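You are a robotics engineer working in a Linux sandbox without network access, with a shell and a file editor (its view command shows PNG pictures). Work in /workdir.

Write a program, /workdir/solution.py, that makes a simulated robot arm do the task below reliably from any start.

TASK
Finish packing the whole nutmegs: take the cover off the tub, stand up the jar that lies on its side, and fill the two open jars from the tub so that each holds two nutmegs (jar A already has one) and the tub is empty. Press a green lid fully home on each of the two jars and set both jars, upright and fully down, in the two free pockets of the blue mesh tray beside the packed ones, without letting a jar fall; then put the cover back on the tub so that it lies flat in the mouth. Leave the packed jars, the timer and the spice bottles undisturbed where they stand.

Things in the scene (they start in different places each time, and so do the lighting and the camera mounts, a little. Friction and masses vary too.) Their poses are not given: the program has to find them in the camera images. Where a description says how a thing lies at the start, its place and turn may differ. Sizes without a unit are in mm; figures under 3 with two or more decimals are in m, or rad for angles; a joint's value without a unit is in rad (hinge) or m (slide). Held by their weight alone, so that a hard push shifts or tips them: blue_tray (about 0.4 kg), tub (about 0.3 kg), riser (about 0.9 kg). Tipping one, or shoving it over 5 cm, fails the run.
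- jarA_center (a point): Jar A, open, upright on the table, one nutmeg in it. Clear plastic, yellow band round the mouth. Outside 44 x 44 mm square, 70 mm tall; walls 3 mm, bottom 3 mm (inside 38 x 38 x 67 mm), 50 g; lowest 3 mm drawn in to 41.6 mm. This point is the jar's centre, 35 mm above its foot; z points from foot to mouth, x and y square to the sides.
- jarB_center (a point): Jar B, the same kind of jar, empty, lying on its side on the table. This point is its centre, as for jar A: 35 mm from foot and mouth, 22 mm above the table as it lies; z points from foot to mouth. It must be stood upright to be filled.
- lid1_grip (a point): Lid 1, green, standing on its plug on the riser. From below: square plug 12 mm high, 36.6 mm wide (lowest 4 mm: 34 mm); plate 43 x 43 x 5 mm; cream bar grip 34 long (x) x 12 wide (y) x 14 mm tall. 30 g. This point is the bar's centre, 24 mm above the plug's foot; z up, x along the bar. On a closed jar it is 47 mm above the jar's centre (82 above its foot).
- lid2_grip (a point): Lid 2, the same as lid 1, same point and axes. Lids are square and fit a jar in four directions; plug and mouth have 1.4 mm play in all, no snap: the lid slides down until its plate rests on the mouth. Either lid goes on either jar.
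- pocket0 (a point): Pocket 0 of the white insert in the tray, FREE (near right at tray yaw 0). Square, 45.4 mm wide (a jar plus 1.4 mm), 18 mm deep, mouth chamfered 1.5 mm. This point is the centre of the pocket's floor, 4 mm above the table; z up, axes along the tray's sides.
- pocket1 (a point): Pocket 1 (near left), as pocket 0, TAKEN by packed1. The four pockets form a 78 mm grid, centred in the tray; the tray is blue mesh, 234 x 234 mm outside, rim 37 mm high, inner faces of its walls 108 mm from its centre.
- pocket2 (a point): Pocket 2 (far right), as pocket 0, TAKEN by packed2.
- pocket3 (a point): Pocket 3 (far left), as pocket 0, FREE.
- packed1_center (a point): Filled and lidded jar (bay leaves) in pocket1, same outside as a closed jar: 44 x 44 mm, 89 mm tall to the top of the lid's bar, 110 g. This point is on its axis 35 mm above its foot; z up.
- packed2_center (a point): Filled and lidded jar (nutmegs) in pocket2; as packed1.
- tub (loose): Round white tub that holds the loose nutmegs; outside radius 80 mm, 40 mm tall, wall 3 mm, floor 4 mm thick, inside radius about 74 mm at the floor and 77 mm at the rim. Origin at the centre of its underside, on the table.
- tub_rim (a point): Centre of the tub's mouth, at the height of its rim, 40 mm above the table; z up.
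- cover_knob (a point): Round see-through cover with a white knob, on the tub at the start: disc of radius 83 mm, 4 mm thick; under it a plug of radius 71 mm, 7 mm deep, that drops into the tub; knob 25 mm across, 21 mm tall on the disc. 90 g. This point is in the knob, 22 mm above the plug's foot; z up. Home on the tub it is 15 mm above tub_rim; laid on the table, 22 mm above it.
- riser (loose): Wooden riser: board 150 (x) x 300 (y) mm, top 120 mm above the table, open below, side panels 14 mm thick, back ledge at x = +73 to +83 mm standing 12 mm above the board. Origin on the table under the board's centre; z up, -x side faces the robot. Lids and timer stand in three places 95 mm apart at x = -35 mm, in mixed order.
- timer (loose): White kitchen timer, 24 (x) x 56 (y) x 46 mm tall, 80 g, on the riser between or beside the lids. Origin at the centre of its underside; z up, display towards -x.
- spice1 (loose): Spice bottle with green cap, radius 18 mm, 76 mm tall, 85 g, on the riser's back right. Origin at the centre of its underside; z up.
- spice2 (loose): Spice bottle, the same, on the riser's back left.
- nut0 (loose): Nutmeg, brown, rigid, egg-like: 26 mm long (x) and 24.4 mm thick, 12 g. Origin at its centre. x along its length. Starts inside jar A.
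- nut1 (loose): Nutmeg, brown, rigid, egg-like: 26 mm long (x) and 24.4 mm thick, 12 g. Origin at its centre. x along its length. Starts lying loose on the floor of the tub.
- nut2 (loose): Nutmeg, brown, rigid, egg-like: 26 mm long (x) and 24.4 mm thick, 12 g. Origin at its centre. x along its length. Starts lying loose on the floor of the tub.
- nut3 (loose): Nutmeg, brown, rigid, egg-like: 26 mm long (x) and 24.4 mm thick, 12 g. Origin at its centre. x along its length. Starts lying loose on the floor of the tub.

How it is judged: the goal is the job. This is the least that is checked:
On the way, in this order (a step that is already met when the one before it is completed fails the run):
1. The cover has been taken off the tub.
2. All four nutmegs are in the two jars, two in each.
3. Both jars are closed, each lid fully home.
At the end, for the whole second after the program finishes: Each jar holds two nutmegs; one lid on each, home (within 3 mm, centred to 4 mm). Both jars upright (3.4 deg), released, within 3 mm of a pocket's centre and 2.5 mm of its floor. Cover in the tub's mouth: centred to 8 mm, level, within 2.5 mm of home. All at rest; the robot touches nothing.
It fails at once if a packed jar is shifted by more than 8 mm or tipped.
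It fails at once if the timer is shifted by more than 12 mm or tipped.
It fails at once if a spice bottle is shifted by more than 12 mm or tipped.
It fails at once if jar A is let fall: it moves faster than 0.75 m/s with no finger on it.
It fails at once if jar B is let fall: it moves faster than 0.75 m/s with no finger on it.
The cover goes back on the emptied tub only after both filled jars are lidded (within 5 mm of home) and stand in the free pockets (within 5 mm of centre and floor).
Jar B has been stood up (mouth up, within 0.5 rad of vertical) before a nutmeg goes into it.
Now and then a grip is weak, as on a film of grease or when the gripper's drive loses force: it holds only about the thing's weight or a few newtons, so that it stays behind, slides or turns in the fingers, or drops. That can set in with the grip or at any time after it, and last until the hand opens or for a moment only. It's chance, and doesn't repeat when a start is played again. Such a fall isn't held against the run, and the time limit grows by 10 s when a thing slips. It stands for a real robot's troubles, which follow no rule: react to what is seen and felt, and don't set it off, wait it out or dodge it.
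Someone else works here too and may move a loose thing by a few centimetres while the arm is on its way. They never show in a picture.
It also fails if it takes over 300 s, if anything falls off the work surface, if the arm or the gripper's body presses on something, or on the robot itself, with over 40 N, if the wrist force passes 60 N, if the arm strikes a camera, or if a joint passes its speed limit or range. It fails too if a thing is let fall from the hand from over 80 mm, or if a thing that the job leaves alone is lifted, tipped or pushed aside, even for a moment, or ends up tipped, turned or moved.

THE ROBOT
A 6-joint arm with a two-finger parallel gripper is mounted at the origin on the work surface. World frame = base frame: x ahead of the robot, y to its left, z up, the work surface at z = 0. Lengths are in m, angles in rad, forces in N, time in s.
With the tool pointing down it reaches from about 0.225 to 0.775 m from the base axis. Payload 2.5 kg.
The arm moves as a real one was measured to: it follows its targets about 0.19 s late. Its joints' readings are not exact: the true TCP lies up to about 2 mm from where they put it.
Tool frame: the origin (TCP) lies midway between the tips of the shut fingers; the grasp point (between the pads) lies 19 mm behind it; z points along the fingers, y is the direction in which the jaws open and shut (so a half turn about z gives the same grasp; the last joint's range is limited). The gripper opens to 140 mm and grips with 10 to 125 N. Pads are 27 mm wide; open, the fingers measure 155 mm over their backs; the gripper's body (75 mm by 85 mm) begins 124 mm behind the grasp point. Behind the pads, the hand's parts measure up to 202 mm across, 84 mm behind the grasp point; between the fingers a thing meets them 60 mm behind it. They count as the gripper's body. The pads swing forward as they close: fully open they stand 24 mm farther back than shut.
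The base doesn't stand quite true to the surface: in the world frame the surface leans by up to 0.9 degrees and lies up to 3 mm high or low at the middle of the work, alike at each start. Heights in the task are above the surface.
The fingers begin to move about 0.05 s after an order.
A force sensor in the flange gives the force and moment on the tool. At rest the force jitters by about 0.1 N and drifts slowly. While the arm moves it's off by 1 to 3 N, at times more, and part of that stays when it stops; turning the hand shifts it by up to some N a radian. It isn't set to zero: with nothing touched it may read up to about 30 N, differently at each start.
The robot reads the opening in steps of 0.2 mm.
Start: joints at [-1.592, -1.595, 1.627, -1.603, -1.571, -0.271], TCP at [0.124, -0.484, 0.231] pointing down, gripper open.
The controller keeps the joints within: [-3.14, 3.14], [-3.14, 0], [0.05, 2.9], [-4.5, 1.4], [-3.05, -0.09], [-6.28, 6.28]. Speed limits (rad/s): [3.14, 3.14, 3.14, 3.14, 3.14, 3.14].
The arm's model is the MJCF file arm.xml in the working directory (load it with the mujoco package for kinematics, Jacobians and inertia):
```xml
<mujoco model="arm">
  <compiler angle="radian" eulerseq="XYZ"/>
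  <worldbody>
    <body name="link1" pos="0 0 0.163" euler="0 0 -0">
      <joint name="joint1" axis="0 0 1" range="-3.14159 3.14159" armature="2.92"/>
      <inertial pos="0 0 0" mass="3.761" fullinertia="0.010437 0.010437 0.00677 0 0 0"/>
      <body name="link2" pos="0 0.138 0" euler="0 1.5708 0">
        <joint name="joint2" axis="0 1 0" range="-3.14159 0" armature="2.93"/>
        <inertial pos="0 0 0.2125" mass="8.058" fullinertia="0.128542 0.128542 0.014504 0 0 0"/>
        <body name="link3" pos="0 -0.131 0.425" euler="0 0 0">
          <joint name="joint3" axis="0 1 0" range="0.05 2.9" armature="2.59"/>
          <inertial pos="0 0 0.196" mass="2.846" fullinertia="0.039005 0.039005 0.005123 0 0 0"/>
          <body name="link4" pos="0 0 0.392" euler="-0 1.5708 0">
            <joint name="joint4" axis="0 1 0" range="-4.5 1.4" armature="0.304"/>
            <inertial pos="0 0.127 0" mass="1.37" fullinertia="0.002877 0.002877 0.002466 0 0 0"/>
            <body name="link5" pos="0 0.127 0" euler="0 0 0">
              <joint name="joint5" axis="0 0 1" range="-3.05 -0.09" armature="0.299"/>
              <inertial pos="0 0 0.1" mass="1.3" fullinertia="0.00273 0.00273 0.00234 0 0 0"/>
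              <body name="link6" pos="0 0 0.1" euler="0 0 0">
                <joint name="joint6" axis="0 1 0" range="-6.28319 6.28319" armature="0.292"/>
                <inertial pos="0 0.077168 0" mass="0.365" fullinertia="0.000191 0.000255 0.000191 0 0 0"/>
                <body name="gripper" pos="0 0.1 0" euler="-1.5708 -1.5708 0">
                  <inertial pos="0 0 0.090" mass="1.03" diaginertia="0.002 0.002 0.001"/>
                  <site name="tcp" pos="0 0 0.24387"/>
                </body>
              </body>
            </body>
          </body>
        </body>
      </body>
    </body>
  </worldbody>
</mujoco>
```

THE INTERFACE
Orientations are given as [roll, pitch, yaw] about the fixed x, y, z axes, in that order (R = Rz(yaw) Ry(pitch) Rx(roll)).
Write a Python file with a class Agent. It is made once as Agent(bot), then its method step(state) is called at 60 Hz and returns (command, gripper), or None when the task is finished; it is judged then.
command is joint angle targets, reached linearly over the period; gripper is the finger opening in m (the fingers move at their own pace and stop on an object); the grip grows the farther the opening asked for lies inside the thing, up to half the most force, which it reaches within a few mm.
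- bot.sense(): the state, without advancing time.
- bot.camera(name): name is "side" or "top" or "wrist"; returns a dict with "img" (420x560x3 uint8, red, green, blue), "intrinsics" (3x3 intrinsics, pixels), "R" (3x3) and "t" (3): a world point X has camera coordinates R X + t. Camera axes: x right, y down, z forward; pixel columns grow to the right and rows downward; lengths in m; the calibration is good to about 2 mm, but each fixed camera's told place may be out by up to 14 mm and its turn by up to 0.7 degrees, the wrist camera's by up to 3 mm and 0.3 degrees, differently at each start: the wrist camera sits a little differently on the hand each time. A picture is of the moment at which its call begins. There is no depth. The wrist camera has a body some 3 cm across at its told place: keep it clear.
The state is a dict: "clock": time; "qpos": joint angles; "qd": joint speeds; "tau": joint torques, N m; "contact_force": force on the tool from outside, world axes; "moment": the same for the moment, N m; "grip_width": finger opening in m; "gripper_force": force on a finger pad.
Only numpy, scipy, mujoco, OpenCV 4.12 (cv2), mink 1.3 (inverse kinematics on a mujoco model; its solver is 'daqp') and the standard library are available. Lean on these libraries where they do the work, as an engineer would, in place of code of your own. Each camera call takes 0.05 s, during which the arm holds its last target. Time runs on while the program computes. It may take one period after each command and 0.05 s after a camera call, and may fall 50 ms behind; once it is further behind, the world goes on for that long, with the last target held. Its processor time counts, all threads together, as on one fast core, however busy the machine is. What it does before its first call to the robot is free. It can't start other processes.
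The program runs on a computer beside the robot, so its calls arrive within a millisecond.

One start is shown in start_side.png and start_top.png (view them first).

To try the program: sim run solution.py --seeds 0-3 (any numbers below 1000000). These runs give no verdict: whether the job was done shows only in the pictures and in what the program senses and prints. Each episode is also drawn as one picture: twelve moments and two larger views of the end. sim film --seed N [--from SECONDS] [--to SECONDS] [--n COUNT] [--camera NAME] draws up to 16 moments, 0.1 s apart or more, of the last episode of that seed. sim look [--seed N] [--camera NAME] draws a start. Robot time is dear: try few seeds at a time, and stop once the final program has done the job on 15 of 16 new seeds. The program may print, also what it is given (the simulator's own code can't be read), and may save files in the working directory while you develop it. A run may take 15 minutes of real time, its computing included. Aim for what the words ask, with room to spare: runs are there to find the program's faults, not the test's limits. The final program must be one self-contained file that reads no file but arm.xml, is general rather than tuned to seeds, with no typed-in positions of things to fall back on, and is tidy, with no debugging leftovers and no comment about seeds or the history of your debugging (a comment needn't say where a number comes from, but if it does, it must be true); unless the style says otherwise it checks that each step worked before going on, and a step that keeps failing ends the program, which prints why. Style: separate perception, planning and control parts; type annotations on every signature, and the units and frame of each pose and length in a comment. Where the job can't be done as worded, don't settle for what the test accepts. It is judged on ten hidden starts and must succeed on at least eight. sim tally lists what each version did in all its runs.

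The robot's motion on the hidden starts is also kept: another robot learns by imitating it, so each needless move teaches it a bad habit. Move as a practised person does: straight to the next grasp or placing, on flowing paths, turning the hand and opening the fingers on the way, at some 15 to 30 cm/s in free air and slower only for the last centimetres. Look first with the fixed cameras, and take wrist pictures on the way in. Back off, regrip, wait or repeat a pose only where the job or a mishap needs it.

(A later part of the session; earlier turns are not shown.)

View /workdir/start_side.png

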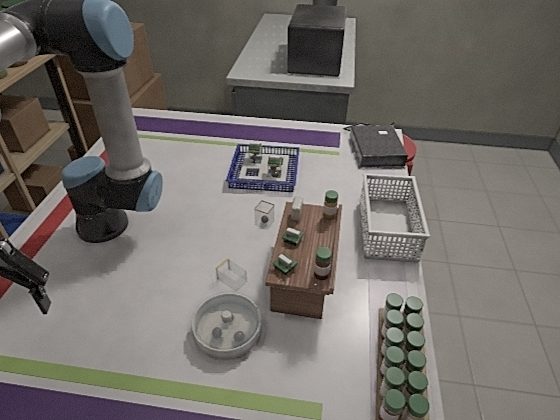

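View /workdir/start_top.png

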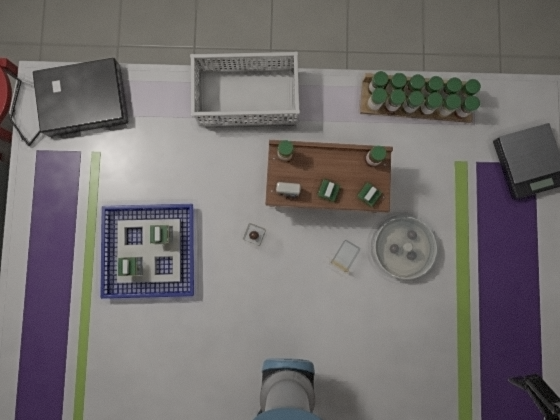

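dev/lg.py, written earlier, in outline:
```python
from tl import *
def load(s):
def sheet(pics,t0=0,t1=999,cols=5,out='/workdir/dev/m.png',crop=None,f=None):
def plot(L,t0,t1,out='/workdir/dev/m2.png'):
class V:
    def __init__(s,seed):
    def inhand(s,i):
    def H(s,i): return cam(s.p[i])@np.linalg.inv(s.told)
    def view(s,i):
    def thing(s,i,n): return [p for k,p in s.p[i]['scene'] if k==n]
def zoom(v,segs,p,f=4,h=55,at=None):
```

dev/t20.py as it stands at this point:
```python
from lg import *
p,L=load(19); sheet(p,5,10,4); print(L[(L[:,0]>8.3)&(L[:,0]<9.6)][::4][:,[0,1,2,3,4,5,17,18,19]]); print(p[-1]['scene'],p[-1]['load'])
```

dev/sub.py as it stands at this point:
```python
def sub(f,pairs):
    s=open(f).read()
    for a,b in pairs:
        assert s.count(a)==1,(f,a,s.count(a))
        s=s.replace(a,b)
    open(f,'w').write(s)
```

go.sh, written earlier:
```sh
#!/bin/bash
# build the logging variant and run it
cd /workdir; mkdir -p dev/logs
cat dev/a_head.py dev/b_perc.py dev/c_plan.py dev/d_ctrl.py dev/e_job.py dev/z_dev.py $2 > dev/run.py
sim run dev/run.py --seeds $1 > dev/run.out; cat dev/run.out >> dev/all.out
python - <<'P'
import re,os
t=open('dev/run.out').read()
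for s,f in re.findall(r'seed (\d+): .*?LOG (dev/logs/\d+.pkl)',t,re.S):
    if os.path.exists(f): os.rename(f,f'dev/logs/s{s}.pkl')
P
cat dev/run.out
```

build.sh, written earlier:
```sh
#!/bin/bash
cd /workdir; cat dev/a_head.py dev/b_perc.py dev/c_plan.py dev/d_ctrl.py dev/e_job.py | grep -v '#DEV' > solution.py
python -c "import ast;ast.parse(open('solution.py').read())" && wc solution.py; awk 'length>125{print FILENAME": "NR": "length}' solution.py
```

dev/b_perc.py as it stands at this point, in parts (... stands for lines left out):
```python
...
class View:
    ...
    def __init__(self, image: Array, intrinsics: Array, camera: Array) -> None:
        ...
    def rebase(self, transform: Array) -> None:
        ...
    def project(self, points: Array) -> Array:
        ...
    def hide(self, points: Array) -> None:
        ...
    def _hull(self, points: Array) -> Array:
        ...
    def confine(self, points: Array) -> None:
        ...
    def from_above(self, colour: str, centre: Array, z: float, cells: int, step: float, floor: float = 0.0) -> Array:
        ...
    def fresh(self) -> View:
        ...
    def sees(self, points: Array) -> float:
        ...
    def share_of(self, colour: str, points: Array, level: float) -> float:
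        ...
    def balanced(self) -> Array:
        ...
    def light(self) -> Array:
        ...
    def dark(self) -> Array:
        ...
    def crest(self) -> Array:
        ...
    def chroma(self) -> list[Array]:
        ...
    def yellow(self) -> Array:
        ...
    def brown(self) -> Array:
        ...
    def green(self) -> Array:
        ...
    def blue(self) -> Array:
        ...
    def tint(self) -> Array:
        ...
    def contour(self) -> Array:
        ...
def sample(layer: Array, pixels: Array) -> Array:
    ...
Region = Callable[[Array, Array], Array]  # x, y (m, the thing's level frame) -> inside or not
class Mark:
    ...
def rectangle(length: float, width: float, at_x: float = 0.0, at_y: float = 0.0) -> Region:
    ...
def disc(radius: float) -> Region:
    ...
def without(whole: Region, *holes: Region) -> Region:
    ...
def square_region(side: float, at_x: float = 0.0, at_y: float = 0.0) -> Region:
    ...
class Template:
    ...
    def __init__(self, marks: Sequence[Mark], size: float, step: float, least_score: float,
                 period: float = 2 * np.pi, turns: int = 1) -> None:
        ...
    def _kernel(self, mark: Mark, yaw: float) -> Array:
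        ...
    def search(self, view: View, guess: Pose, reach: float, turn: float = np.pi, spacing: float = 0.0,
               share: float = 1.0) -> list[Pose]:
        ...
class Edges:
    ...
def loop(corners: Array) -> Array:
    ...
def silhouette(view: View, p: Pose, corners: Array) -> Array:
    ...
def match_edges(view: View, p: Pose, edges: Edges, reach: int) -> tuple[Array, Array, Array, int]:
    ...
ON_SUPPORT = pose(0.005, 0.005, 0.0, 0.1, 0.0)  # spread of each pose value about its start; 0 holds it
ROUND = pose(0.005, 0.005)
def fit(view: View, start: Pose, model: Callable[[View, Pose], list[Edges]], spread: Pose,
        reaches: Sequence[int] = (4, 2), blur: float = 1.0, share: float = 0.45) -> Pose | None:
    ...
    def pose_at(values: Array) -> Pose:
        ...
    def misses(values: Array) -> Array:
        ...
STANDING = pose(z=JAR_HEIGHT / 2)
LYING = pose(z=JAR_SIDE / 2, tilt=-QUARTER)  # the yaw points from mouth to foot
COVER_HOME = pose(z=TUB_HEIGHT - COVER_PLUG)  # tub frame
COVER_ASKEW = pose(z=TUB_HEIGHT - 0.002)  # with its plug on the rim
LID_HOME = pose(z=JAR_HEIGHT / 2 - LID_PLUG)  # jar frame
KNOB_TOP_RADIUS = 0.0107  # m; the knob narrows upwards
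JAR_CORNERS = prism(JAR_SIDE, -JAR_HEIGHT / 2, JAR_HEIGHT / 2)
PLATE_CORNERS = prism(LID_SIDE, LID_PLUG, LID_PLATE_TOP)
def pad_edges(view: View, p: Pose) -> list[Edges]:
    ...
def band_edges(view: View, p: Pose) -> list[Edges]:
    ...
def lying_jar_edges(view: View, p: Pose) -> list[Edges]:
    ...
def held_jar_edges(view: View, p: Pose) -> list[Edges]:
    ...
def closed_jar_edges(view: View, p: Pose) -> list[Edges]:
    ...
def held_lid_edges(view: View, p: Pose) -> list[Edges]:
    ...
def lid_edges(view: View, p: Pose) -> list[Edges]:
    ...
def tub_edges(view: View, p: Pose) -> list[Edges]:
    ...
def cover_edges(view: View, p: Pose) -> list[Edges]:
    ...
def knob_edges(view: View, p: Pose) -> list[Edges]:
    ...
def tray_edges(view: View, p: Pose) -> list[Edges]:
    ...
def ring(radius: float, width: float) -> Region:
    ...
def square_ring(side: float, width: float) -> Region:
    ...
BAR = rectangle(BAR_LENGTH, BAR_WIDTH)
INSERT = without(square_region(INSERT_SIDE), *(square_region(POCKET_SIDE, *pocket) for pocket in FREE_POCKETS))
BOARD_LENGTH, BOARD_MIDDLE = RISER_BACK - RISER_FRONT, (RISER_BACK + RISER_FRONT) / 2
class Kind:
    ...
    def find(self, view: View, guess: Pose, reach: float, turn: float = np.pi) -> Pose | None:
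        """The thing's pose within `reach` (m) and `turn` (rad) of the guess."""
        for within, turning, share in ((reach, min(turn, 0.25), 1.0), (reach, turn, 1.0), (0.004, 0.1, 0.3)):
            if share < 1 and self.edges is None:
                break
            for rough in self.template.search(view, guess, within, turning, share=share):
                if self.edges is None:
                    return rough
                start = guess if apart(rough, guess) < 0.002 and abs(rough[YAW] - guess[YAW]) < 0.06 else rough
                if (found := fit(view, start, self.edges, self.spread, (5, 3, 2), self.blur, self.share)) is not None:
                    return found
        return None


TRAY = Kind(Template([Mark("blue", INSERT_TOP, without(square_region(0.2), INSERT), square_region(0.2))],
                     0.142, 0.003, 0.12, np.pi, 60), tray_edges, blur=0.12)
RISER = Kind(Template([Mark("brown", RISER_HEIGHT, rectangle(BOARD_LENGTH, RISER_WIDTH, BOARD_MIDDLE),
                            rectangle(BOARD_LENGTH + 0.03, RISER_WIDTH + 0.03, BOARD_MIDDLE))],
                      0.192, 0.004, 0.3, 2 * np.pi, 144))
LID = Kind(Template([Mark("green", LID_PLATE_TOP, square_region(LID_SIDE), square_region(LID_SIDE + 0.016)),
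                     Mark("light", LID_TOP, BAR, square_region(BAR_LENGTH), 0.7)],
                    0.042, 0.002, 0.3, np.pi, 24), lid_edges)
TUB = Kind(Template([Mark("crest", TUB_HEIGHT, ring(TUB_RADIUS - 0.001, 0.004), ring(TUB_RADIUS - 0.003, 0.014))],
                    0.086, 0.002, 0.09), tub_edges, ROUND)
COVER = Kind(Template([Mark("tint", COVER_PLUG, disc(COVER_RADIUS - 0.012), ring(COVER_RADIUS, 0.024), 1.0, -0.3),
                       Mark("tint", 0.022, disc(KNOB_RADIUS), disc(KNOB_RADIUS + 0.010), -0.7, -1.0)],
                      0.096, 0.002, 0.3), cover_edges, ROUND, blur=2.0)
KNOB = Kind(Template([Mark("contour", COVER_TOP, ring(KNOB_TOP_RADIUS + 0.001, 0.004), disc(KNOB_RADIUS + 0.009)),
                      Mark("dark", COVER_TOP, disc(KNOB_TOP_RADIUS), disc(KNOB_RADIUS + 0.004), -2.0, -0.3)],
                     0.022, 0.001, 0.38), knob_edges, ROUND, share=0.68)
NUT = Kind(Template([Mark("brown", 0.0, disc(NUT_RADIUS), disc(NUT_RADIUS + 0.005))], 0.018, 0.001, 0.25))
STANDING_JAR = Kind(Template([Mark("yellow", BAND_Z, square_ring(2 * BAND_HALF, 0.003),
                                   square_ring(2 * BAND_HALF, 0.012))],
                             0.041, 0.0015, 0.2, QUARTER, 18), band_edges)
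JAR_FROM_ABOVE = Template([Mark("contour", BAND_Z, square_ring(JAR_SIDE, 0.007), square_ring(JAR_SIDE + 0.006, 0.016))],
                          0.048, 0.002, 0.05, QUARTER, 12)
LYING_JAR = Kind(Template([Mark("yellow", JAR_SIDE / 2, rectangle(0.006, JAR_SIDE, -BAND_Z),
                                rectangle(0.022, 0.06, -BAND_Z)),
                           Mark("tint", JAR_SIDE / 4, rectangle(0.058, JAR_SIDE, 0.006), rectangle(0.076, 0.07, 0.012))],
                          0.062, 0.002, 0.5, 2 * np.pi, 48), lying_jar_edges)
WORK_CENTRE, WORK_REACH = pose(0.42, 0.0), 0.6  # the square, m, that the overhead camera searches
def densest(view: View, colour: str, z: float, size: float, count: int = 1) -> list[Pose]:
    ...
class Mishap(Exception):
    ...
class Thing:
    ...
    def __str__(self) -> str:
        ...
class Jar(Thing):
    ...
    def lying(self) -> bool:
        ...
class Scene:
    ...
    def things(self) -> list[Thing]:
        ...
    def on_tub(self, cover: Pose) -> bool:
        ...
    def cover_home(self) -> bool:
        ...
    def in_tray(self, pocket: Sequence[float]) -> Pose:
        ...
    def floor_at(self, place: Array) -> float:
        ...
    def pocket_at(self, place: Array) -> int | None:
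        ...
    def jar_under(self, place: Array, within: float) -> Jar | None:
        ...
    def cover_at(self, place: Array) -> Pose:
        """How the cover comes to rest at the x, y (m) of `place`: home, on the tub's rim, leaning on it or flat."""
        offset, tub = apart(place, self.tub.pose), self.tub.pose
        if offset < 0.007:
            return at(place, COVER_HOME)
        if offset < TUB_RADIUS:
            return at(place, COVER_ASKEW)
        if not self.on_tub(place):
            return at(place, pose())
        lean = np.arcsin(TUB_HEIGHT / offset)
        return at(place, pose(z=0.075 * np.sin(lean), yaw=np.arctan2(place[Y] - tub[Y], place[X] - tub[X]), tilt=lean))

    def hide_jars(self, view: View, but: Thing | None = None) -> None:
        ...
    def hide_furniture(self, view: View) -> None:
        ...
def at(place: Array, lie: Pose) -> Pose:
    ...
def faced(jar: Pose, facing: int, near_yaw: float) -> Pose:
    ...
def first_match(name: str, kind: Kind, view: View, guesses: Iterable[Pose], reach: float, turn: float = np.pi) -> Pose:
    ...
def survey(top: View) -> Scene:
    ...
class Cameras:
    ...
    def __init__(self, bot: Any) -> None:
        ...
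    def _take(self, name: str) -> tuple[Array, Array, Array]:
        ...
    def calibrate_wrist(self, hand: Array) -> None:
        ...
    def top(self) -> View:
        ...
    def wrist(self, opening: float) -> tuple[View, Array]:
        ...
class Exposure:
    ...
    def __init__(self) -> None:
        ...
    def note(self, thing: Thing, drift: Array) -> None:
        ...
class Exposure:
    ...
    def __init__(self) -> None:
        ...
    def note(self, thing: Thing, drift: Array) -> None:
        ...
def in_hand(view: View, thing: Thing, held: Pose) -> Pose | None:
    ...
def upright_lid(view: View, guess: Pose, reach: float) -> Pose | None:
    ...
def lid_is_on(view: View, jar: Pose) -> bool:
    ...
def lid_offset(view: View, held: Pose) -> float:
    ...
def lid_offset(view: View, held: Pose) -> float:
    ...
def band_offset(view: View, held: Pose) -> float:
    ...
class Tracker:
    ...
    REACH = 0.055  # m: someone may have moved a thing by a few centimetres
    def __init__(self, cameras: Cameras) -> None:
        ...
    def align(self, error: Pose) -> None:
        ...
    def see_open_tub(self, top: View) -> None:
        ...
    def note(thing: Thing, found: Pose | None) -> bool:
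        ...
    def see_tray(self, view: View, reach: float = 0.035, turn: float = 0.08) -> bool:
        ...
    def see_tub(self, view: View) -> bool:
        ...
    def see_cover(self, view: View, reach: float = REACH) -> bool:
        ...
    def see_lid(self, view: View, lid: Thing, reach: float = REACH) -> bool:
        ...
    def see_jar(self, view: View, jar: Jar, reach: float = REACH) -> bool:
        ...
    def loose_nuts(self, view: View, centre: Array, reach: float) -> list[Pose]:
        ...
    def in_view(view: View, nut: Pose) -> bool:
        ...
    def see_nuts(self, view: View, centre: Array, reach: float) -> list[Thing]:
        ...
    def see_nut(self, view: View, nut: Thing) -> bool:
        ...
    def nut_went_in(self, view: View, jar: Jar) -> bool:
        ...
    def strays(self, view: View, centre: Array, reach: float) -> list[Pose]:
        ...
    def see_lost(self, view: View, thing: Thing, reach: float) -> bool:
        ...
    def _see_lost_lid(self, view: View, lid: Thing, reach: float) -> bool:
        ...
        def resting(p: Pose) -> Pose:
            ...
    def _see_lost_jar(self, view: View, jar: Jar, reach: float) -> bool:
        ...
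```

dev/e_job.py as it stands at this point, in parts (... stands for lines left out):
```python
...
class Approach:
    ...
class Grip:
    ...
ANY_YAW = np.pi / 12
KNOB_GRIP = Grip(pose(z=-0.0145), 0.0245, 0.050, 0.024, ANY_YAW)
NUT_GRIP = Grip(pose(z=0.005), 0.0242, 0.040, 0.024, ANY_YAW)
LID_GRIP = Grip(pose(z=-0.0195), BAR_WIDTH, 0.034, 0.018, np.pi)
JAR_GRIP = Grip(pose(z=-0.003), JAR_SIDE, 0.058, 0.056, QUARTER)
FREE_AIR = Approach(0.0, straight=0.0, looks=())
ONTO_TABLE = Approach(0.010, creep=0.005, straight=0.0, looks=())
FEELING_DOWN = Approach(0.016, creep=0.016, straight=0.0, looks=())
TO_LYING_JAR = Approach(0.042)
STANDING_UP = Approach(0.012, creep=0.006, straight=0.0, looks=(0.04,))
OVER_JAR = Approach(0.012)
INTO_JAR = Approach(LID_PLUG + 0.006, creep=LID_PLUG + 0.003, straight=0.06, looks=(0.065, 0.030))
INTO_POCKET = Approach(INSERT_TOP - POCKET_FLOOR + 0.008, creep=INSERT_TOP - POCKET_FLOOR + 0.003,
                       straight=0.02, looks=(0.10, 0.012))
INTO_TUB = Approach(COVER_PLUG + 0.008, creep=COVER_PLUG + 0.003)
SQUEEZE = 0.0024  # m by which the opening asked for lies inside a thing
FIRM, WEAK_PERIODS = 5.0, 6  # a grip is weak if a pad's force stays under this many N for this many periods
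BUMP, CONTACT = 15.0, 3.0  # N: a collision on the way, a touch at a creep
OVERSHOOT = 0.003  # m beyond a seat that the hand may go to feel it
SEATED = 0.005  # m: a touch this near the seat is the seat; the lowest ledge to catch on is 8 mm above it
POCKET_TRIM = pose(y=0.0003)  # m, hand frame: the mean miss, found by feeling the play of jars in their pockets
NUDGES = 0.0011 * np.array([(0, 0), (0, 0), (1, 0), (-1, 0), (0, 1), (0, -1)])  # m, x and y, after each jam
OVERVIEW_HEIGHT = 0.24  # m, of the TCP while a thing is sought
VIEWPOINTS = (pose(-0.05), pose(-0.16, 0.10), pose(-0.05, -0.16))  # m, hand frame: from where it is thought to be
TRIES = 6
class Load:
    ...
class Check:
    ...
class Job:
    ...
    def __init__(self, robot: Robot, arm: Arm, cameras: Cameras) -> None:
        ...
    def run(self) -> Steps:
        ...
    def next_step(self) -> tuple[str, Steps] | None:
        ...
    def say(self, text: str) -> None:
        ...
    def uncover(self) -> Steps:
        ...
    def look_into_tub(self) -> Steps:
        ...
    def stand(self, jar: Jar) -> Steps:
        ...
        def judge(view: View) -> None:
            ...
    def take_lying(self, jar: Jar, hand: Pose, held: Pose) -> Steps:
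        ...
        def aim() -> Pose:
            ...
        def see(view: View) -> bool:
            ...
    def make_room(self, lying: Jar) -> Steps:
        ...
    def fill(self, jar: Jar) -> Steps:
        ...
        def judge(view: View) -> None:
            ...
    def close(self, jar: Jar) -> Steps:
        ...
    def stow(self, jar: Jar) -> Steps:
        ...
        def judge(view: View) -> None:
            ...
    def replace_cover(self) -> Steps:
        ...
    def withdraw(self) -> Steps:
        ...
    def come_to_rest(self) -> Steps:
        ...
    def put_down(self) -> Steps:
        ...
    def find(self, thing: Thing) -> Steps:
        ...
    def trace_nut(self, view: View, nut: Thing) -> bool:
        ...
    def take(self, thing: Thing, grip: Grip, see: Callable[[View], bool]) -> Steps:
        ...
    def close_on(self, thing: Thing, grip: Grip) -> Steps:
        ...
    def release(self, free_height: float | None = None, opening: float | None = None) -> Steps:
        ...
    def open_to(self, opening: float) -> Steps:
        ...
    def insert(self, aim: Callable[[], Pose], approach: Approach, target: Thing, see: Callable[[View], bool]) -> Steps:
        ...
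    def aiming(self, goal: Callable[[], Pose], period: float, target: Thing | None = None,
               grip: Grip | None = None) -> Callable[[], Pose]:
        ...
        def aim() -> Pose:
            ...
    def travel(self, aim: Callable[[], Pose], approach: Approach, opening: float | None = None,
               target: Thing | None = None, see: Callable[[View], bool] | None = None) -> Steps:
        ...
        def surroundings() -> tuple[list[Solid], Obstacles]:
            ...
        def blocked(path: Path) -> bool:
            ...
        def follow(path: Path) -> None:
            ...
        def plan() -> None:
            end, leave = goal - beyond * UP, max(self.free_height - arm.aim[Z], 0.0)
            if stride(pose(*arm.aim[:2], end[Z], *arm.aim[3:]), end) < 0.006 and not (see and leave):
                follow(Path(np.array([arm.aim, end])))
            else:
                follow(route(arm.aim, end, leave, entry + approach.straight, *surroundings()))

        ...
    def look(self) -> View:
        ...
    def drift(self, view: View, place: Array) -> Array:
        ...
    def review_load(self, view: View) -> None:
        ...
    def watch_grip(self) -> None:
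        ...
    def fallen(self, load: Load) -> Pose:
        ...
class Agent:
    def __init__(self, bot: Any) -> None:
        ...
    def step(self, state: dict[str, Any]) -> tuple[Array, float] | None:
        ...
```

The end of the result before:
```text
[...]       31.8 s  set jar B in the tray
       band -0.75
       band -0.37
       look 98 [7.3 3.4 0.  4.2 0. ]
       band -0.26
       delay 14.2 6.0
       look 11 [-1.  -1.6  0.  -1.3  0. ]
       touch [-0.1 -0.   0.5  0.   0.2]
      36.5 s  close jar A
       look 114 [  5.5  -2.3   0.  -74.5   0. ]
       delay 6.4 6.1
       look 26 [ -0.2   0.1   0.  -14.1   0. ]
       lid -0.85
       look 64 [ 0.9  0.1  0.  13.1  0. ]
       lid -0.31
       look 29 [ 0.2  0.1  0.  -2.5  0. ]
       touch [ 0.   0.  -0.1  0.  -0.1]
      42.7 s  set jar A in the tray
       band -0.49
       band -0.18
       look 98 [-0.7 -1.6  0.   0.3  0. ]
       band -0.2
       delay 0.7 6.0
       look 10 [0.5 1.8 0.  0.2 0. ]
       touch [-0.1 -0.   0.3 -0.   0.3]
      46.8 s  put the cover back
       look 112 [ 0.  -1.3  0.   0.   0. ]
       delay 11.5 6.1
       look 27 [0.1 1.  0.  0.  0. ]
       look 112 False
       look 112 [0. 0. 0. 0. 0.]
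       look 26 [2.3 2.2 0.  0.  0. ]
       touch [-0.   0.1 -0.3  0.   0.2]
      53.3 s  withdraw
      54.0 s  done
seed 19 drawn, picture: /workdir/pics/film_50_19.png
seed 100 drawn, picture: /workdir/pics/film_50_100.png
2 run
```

```bash
cd /workdir/dev; cp inj_base.py injC.py; cat >> injC.py <<'E'
NUDGES[0] = (0.0025, 0.0)
FAULTS = [('set jar A', lambda j,a,d: a.hand[Z] > .062),
          ('cover back', lambda j,a,d: apart(a.hand, j.scene.tub.pose) < .06)]
E
./go.sh 102 dev/injC.py | grep -v -e grip\ [0-9] -e brown -e delay | sed -n '1,3p;/close jar B/,$p'
```

```text
seed 102: ran (76.57 s, 0.22 s of it while the program computed)
  peaks (forces smoothed over 0.04 s; joint_speed as a share of its limit): {'wrist_N': 17.81, 'joint_speed': 0.38}; upsets: ['jarB was moved 26 mm at 6.4 s']
  printed:
      26.5 s  close jar B
       look 113 [  4.    0.4   0.  -56.6   0. ]
       look 25 [ 0.2 -0.4  0.  -5.8  0. ]
       lid -0.07
       look 62 [ 0.1 -0.3  0.   9.9  0. ]
       lid -0.02
       look 30 [-0.2  0.2  0.   0.4  0. ]
       touch [ 0.   0.   7.9  0.  -0.1]
      31.6 s    the lid caught 8 mm above its seat
      31.8 s  close jar B
       lid -0.01
       look 34 [0.1 0.1 0.  3.4 0. ]
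       lid -0.02
       look 29 [0.2 0.1 0.  1.4 0. ]
       touch [ 0.2  0.1  0.1 -0.  -0.1]
      34.4 s  set jar B in the tray
       band -0.01
       band -0.02
       look 96 [ 6.  -2.3  0.   7.1  0. ]
       band -0.02
       look 11 [-0.2  0.2  0.   1.   0. ]
       touch [-0.1 -0.1 18.5 -0.   0.4]
      37.8 s    jar B caught 19 mm above its seat
      38.0 s  set jar B in the tray
       band -0.02
       look 16 [-0.   0.   0.   1.8  0. ]
       band 0.02
       look 11 [-0.1  0.1  0.  -0.2  0. ]
       touch [ 1.  -0.1 15.5  0.   0.4]
      39.4 s    jar B caught 15 mm above its seat
      39.6 s  set jar B in the tray
       band -0.01
       look 16 [ 0.3  0.1  0.  -5.6  0. ]
       band -0.01
       look 11 [ 0.1 -0.   0.   1.   0. ]
       touch [-0.1 -0.1 15.5 -0.   0.4]
      40.9 s    jar B caught 16 mm above its seat
      41.1 s  set jar B in the tray
       band -0.01
       look 16 [-0.1 -0.1  0.   0.9  0. ]
       band -0.02
       look 11 [-0.   0.2  0.  -1.   0. ]
       touch [ 0.1 -0.1  0.7 -0.   0.3]
      43.5 s  close jar A
       look 114 [ 4.1  0.2  0.  54.2  0. ]
       look 25 [-0.2 -0.1  0.  -7.3  0. ]
       lid -0.08
       look 62 [ 0.4 -0.1  0.  -4.   0. ]
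       lid -0.13
       look 30 [-0.   0.3  0.   1.5  0. ]
       touch [-0.   0.   7.8  0.   0.1]
      49.4 s    the lid caught 8 mm above its seat
      49.6 s  close jar A
       lid -0.02
       look 34 [ 0.2 -0.2  0.  -6.9  0. ]
       lid -0.04
       look 29 [ 0.1  0.1  0.  -4.3  0. ]
       touch [ 0.1 -0.1 -0.   0.   0. ]
      52.2 s  set jar A in the tray
       band -0.28
      53.5 INJECT drop set jar A [ 0.4428 -0.0668  0.0633 -0.4099  0.0007]
      53.7 s    the grip on jar A has gone weak
      53.9 s  put jar A down
      53.9 s    jar A slipped out
      54.1 s  find jar A
      54.1 s  set jar A in the tray
       look 54 [0. 0. 0. 0. 0.]
       look 25 [0. 0. 0. 0. 0.]
       band -0.39
       band -0.17
       look 99 [-0.3 -0.9  0.   4.3  0. ]
       band 0.0
       look 10 [ 0.3  5.1  0.  -1.   0. ]
       replan
       band 0.01
       look 4 [-0.2 -4.4  0.  -0.   0. ]
       touch [-0.3 -0.9 18.4  1.   0.4]
      58.4 s    jar A caught 18 mm above its seat
      58.6 s  set jar A in the tray
       band 0.09
       look 16 [-0.   0.1  0.  -0.5  0. ]
       band -0.02
       look 11 [-0.  -0.   0.   0.5  0. ]
       touch [ 0.9 -0.4 15.3  0.4  0.2]
      59.9 s    jar A caught 15 mm above its seat
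      60.1 s  set jar A in the tray
       band -0.03
       look 16 [ 0.2 -0.2  0.   0.8  0. ]
       band 0.0
       look 12 [-0. -0.  0. -0.  0.]
       touch [-0.1 -0.2 15.3  0.2  0.3]
      61.5 s    jar A caught 15 mm above its seat
      61.7 s  set jar A in the tray
      61.8 s    the hand bumped into something
      62.0 s  set jar A in the tray
       band 0.12
       look 23 [ 0.   0.   0.  -0.2  0. ]
       band -0.03
       look 10 [-0.1  0.   0.  -0.6  0. ]
       touch [ 0.1 -0.1  0.6  0.1  0.2]
      64.5 s  put the cover back
       look 112 [-0.5  2.4  0.   0.   0. ]
       look 28 [-0.2  0.3  0.   0.   0. ]
       look 113 [-1.3  0.1  0.   0.   0. ]
      69.5 INJECT drop cover back [ 0.4374 -0.3008  0.0988  0.0004 -0.0002]
       look 26 [0.9 0.1 0.  0.  0. ]
      69.8 s    the cover slipped out
      70.2 s  find the cover
      71.5 s  put the cover back
       look 111 [0.1 0.5 0.  0.  0. ]
       look 25 [0.4 1.7 0.  0.  0. ]
       look 43 [ 0.5 -4.1  0.   0.   0. ]
       look 26 [ 0.  -0.1  0.   0.   0. ]
       touch [0.  0.1 6.2 0.  0. ]
      74.4 s    the cover was not felt to seat in the tub
      74.5 s  find the cover
      74.5 s  withdraw
      75.3 s  done
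seed 102 drawn, picture: /workdir/pics/film_51_102.png
1 run
```

```bash
cd /workdir/dev; cat > t20.py <<'E'
from lg import *
a=V(102); ims=[]
for i,c in enumerate(a.p):
    if 55.9<c['st']['clock']<58.2 and c['load']:
        v=a.view(i); t=scene_of(a,i); n,h=c['load']; hv=a.inhand(i)
        v.hide(apply(a.H(i)@matrix(h),box_corners((-.023,-.023,-.036),(.023,.023,.055))))
        p0=t.scene.tray.pose.copy(); w=v.fresh(); t.scene.hide_jars(w); r=TRAY.template.search(w,p0,.035,.08); ok=t.see_tray(v); p=t.scene.tray.pose
        print(i,c['st']['clock'],p0,r,p,fit.last[1:])
        im=draw(w,tray_edges(w,p)[0].segments,p,2)
        for q in fit.last[0]: cv2.circle(im,tuple(((q+.5)*2-.5).astype(int)),2,(0,255,0),-1)
        ims.append(im)
mont(ims[-4:],'m.png',2,.85)
E
python t20.py
```

View /workdir/dev/m.png

View /workdir/pics/film_51_102.png

```text
56 56.0333 [ 0.4544  0.3706  0.     -0.0474  0.    ] [] [ 0.4544  0.3706  0.     -0.0474  0.    ] (np.float64(0.08), np.int64(18), 18, np.float64(0.04595367152827387))
57 57.5 [ 0.4544  0.3706  0.     -0.0474  0.    ] [array([ 0.4544,  0.3706,  0.    , -0.0524,  0.    ])] [ 0.4537  0.3699  0.     -0.0431  0.    ] (np.float64(0.85), np.int64(52), 53, np.float64(0.12006336976147244))
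58 57.9833 [ 0.4537  0.3699  0.     -0.0431  0.    ] [array([ 0.4537,  0.3759,  0.    , -0.0524,  0.    ])] [ 0.4541  0.3749  0.     -0.0441  0.    ] (np.float64(0.0), np.int64(18), 33, np.float64(0.07720396202709244))
59 58.05 [ 0.4541  0.3749  0.     -0.0441  0.    ] [array([ 0.4541,  0.3749,  0.    , -0.0524,  0.    ])] [ 0.4539  0.3705  0.     -0.0441  0.    ] (np.float64(0.43), np.int64(32), 32, np.float64(0.08514114798070913))
```

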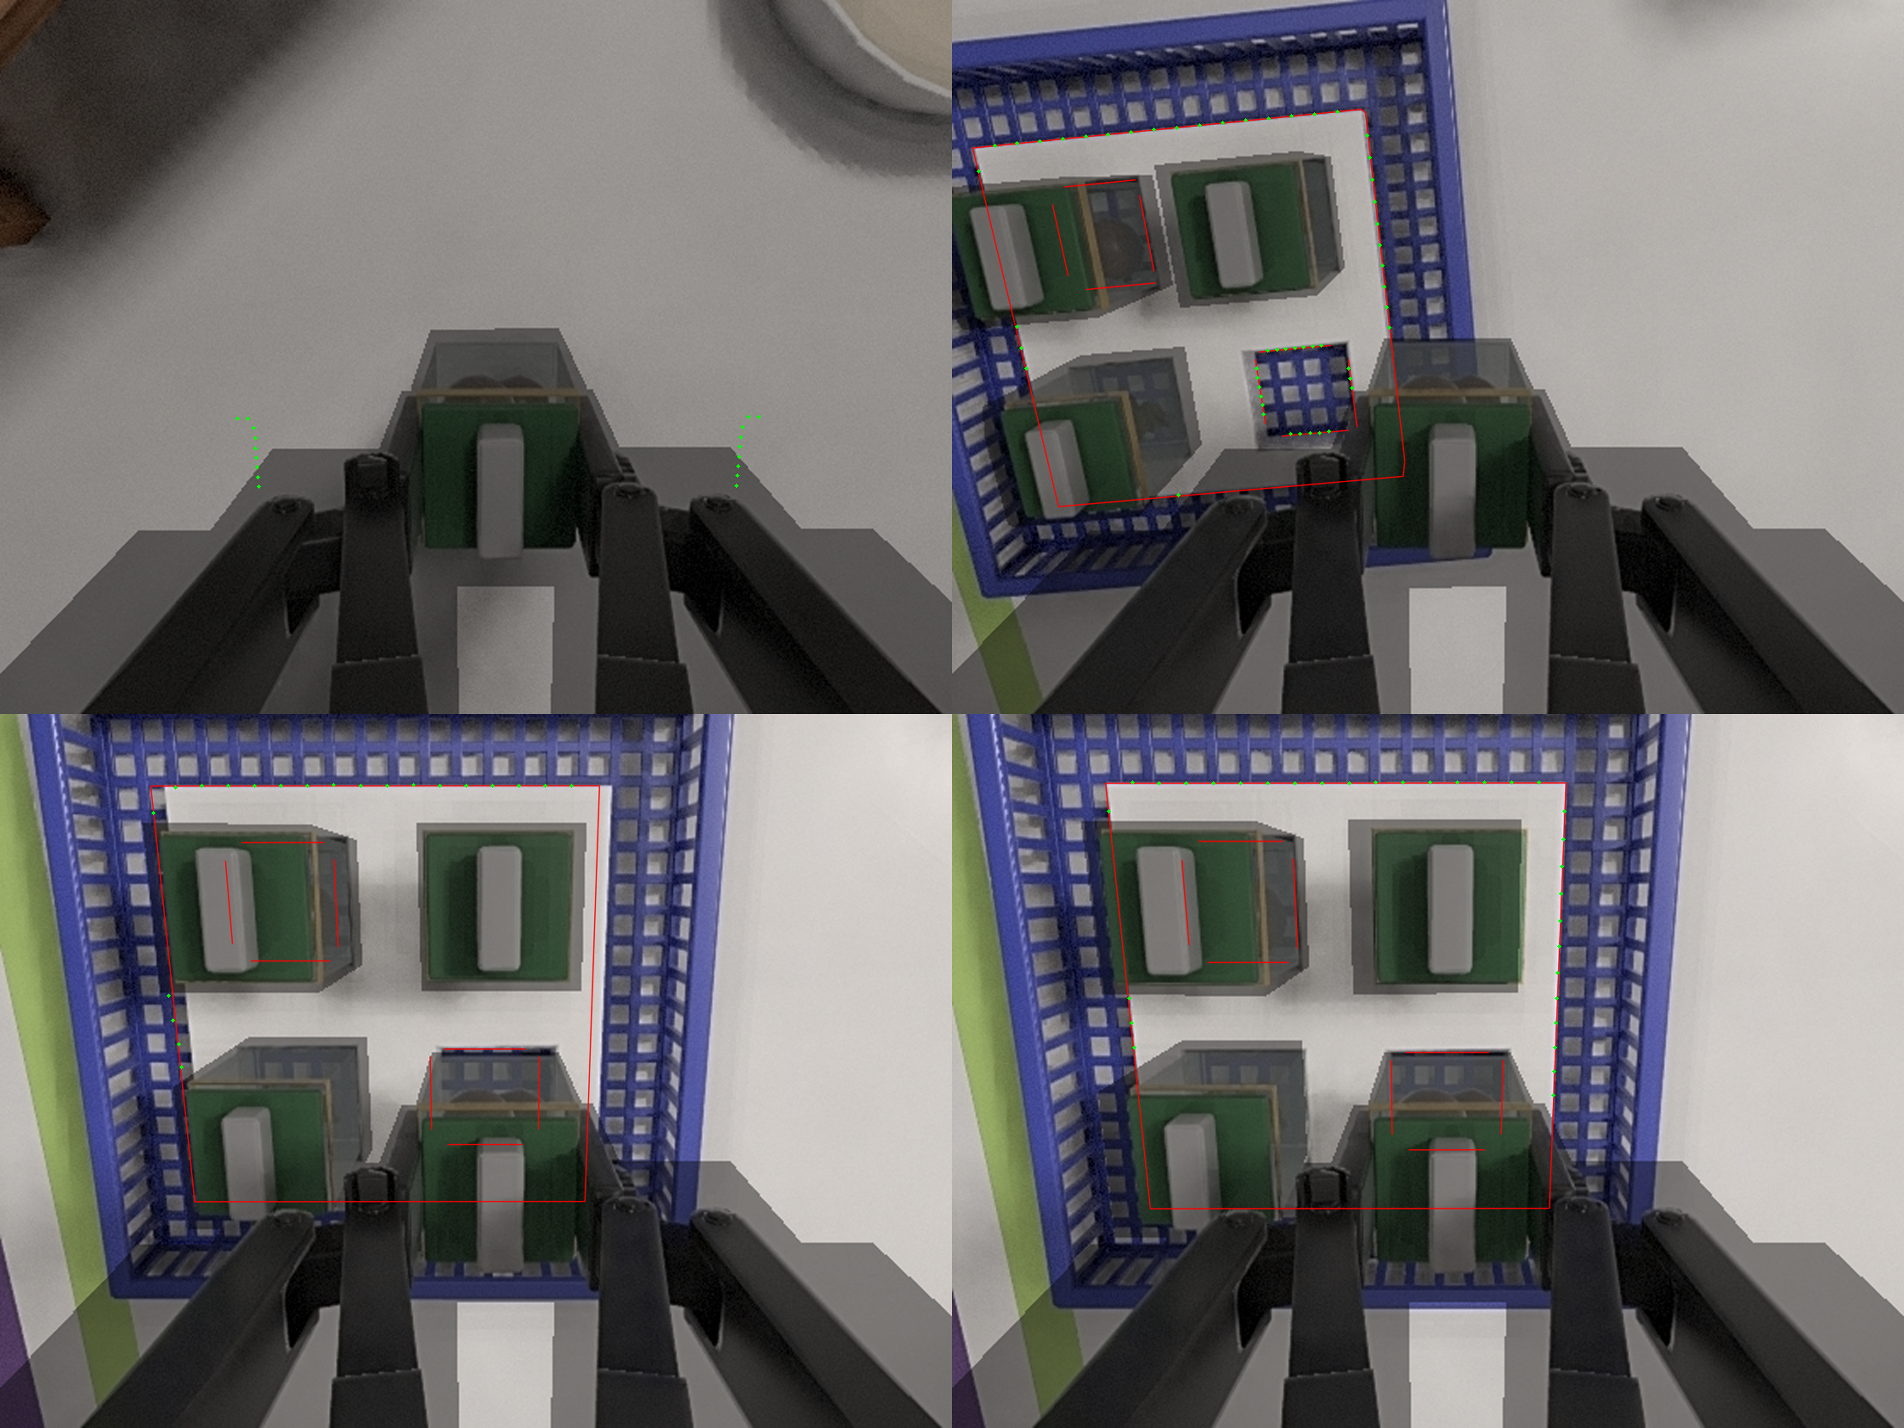

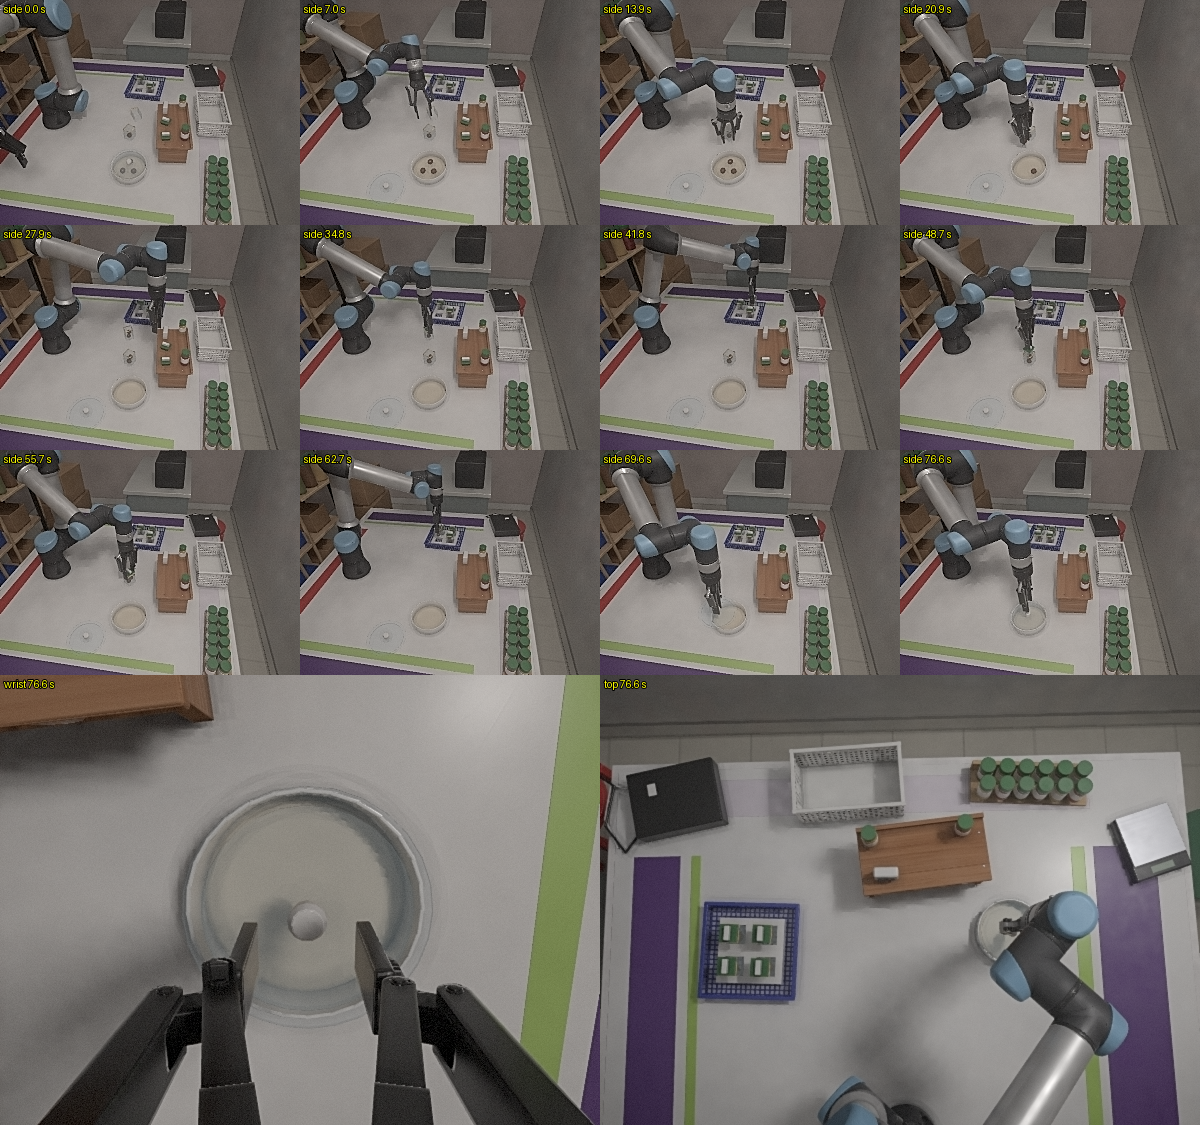

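```bash
cd /workdir/dev; python - <<'E'
from sub import sub
sub('b_perc.py',[("tray_edges, blur=0.12)","tray_edges, blur=0.12, share=0.72)"),("        if offset < 0.007:\n","        if offset < 0.005:\n")])
sub('e_job.py',[("TRIES = 6","TRIES = 8"),
('''                follow(Path(np.array([arm.aim, end])))
''','''                lined_up = pose(*end[:2], min(arm.aim[Z], end[Z] + entry + 0.004), *end[3:])
                follow(Path(np.array([arm.aim, lined_up, end] if entry else [arm.aim, end])))
''')])
E
cat > t20.py <<'E'
from lg import *
for s in (1,2,3,4,5,6,19,21,100,101,102):
  a=V(s); out=[]
  for i,c in enumerate(a.p):
    if c['load'] and c['load'][0].startswith('jar') and c['scene'] and apart(a.H(i)[:3,3],a.thing(i,'tray')[0])<.17:
        v=a.view(i); t=scene_of(a,i); n,h=c['load']
        v.hide(apply(a.H(i)@matrix(h),box_corners((-.023,-.023,-.036),(.023,.023,.055))))
        p0=t.scene.tray.pose.copy(); ok=t.see_tray(v); out.append(f"{'' if ok else 'NO'}{fit.last[2]}/{fit.last[3]}:{apart(p0,t.scene.tray.pose)*1000:.1f}")
  print(s,*out)
E
python t20.py
```

```text
1 55/56:4.9 30/33:0.4 61/62:0.9 41/41:0.5
2 55/56:1.4 32/33:0.3 48/50:1.4 39/39:0.3
3 48/49:4.1 31/32:0.1 61/61:0.7 42/42:0.4
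4 43/43:10.2 31/32:0.3 33/34:0.1 54/55:0.9 41/41:0.5
5 45/47:8.3 32/32:0.3 58/59:0.7 41/41:0.5
6 49/51:3.0 31/32:0.2 67/67:0.9 42/42:0.4
19 51/61:8.6 32/33:1.9 44/49:1.2 41/41:1.8
21 52/54:3.6 31/32:0.4 54/54:0.9 41/41:0.7
100 NO53/77:0.0 23/25:2.1 38/51:2.1 42/42:1.5
101 60/60:1.7 32/33:0.3 67/68:1.0 42/42:0.7
102 47/48:6.7 23/24:0.3 23/24:0.1 23/24:0.1 31/31:0.3 30/31:0.1 30/31:0.2 27/27:0.2 52/53:1.0 NO18/33:0.0 32/32:4.4 32/32:0.0 32/32:0.1 39/39:0.2 39/39:0.0 40/40:0.1 39/39:0.0
```

```bash
cd /workdir/dev; python - <<'E'
from sub import sub
sub('b_perc.py',[("share=0.72)","share=0.65)"),
('''                start = guess if apart(rough, guess) < 0.002 and abs(rough[YAW] - guess[YAW]) < 0.06 else rough
                if (found := fit(view, start, self.edges, self.spread, (5, 3, 2), self.blur, self.share)) is not None:
                    return found
''','''                miss = apart(rough, guess) if abs(rough[YAW] - guess[YAW]) < 0.06 else np.inf
                for start in [guess] if miss < 0.002 else [rough, guess] if miss < 0.008 else [rough]:
                    found = fit(view, start, self.edges, self.spread, (5, 3, 2), self.blur, self.share)
                    if found is not None:
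                        return found
''')])
E
python t20.py | tail -4; ./build.sh; ./go.sh 103-108 | grep -v -e "look [0-9]* \[" -e grip\ [0-9] -e brown -e band -e "lid -\?[0-9]" -e LOG -e printed -e "^ *[0-9.]* s  [a-z]" -e delay -e "look 1[01][0-9] False" -e "look [34][0-9] False"; grep -e "done" -e giving run.out
```

```text
21 52/54:3.6 31/32:0.4 54/54:0.9 41/41:0.7
100 50/76:10.7 23/25:2.1 38/51:2.1 42/42:1.5
101 60/60:1.7 32/33:0.3 67/68:1.0 42/42:0.7
102 47/48:6.7 23/24:0.3 23/24:0.1 23/24:0.1 31/31:0.3 30/31:0.1 30/31:0.2 27/27:0.2 52/53:1.0 33/33:0.7 32/32:4.4 32/32:0.0 32/32:0.1 39/39:0.2 39/39:0.0 40/40:0.1 39/39:0.0
  2108  12840 105658 solution.py
seed 103: ran (59.24 s, 0.17 s of it while the program computed)
  peaks (forces smoothed over 0.04 s; joint_speed as a share of its limit): {'wrist_N': 6.49, 'joint_speed': 0.45}; upsets: ['jarB was moved 18 mm at 1.6 s']
       touch [0.  0.  0.2 0.  0.1]
       jar px 5.5 [0.0036 0.     0.0053 0.     0.0095]
       touch [-0.   0.  -0.7  0.   0.1]
      11.0 s    jar B does not stand where it was put
      26.0 s    the grip on the lid has gone weak
       touch [ 0.  -0.  -0.1  0.1 -0.1]
       in hand [-0.0001  0.     -0.0081  0.      0.    ] [-0.0001  0.     -0.003   0.      0.    ]
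      36.6 s    jar B has slid in the fingers
       touch [-0.   0.  -0.2 -0.   0.2]
       touch [-0.   0.  -0.1 -0.  -0. ]
       touch [-0.  -0.   0.6 -0.   0.2]
       touch [-0.1  0.1 -0.3  0.   0.2]
seed 104: ran (64.98 s, 0.16 s of it while the program computed)
  peaks (forces smoothed over 0.04 s; joint_speed as a share of its limit): {'wrist_N': 7.17, 'joint_speed': 0.58}
       touch [-0.   0.1  0.2 -0.1  0.2]
       replan
       jar px 3.1 [ 0.0025  0.      0.005   0.     -0.0135]
       touch [-0.  -0.  -1.2  0.   0.1]
      23.2 s    the grip on the nutmeg has gone weak
       touch [ 0.   0.   0.   0.1 -0. ]
       in hand [-0.0001  0.     -0.0075  0.      0.    ] [-0.0001  0.     -0.003   0.      0.    ]
      35.7 s    jar B has moved in the fingers
       touch [-0.1 -0.   0.8 -0.1  0.3]
       touch [ 0.  -0.  -0.1 -0.  -0.1]
       in hand [-0.0001  0.     -0.0082  0.      0.    ] [-0.0001  0.     -0.0029  0.      0.    ]
      49.8 s    jar A has moved in the fingers
       touch [-0.1 -0.   0.6  0.1  0.3]
       touch [-0.1  0.1 -0.3 -0.   0.3]
seed 105: ran (59.27 s, 0.27 s of it while the program computed)
  peaks (forces smoothed over 0.04 s; joint_speed as a share of its limit): {'wrist_N': 7.81, 'joint_speed': 0.48}; upsets: ['jarB was moved 29 mm at 6.6 s']
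       touch [-0.   0.   0.2  0.   0.1]
       7.6 s    jar B is not where it was
       jar px 5.0 [ 0.0035  0.      0.0061  0.     -0.0268]
       touch [-0.  -0.  -1.5 -0.   0. ]
       touch [ 0.  -0.  -0.1 -0.  -0. ]
       touch [-0.  -0.   0.7 -0.1  0.1]
       touch [-0.  0. -0.  0. -0.]
       touch [-0.1 -0.   0.6  0.   0.3]
       touch [-0.   0.  -0.3 -0.   0.1]
seed 106: ran (56.94 s, 0.17 s of it while the program computed)
  peaks (forces smoothed over 0.04 s; joint_speed as a share of its limit): {'wrist_N': 6.4, 'joint_speed': 0.54}
       touch [-0.   0.1  0.2  0.1  0.3]
       replan
       jar px 5.8 [-0.0018  0.     -0.0036  0.      0.0805]
       touch [-0.  -0.  -0.1  0.   0.1]
       touch [-0.   0.   0.   0.   0.1]
       touch [-0.  -0.   0.6 -0.1  0.2]
       touch [-0.  -0.  -0.1 -0.   0.1]
       touch [-0.1 -0.   0.6  0.1  0.2]
       touch [-0.   0.  -0.3 -0.   0.1]
seed 107: ran (57.99 s, 0.17 s of it while the program computed)
  peaks (forces smoothed over 0.04 s; joint_speed as a share of its limit): {'wrist_N': 7.98, 'joint_speed': 0.58}
       touch [-0.   0.1  0.1  0.   0.2]
       replan
       jar px 4.8 [ 0.0033  0.      0.0056  0.     -0.0287]
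       touch [-0.  -0.  -1.6 -0.  -0. ]
       touch [ 0.1 -0.  -0.1  0.  -0. ]
       touch [-0.1 -0.   0.8  0.   0.3]
       touch [-0.1 -0.   0.5  0.   0.3]
       touch [-0.   0.  -0.2  0.   0. ]
seed 108: ran (53.75 s, 0.17 s of it while the program computed)
  peaks (forces smoothed over 0.04 s; joint_speed as a share of its limit): {'wrist_N': 6.37, 'joint_speed': 0.64}; upsets: ['jarB was moved 27 mm at 1.5 s']
       touch [-0.   0.   0.2 -0.   0.1]
       replan
       jar px 5.4 [ 0.0033  0.      0.0051  0.     -0.0376]
       touch [ 0.   0.  -1.  -0.   0.1]
       touch [-0.  -0.  -0.   0.   0.1]
       touch [-0.  -0.   0.5 -0.   0.1]
       touch [-0.   0.   0.1 -0.   0. ]
       touch [-0.  -0.   0.3 -0.   0.1]
       touch [-0.1  0.  -0.4  0.   0.1]
seed 103 drawn, picture: /workdir/pics/film_57_103.png
seed 104 drawn, picture: /workdir/pics/film_57_104.png
seed 105 drawn, picture: /workdir/pics/film_57_105.png
seed 106 drawn, picture: /workdir/pics/film_57_106.png
seed 107 drawn, picture: /workdir/pics/film_57_107.png
seed 108 drawn, picture: /workdir/pics/film_57_108.png
6 run
      57.9 s  done
      63.7 s  done
      58.0 s  done
      55.6 s  done
      56.7 s  done
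      52.5 s  done
```

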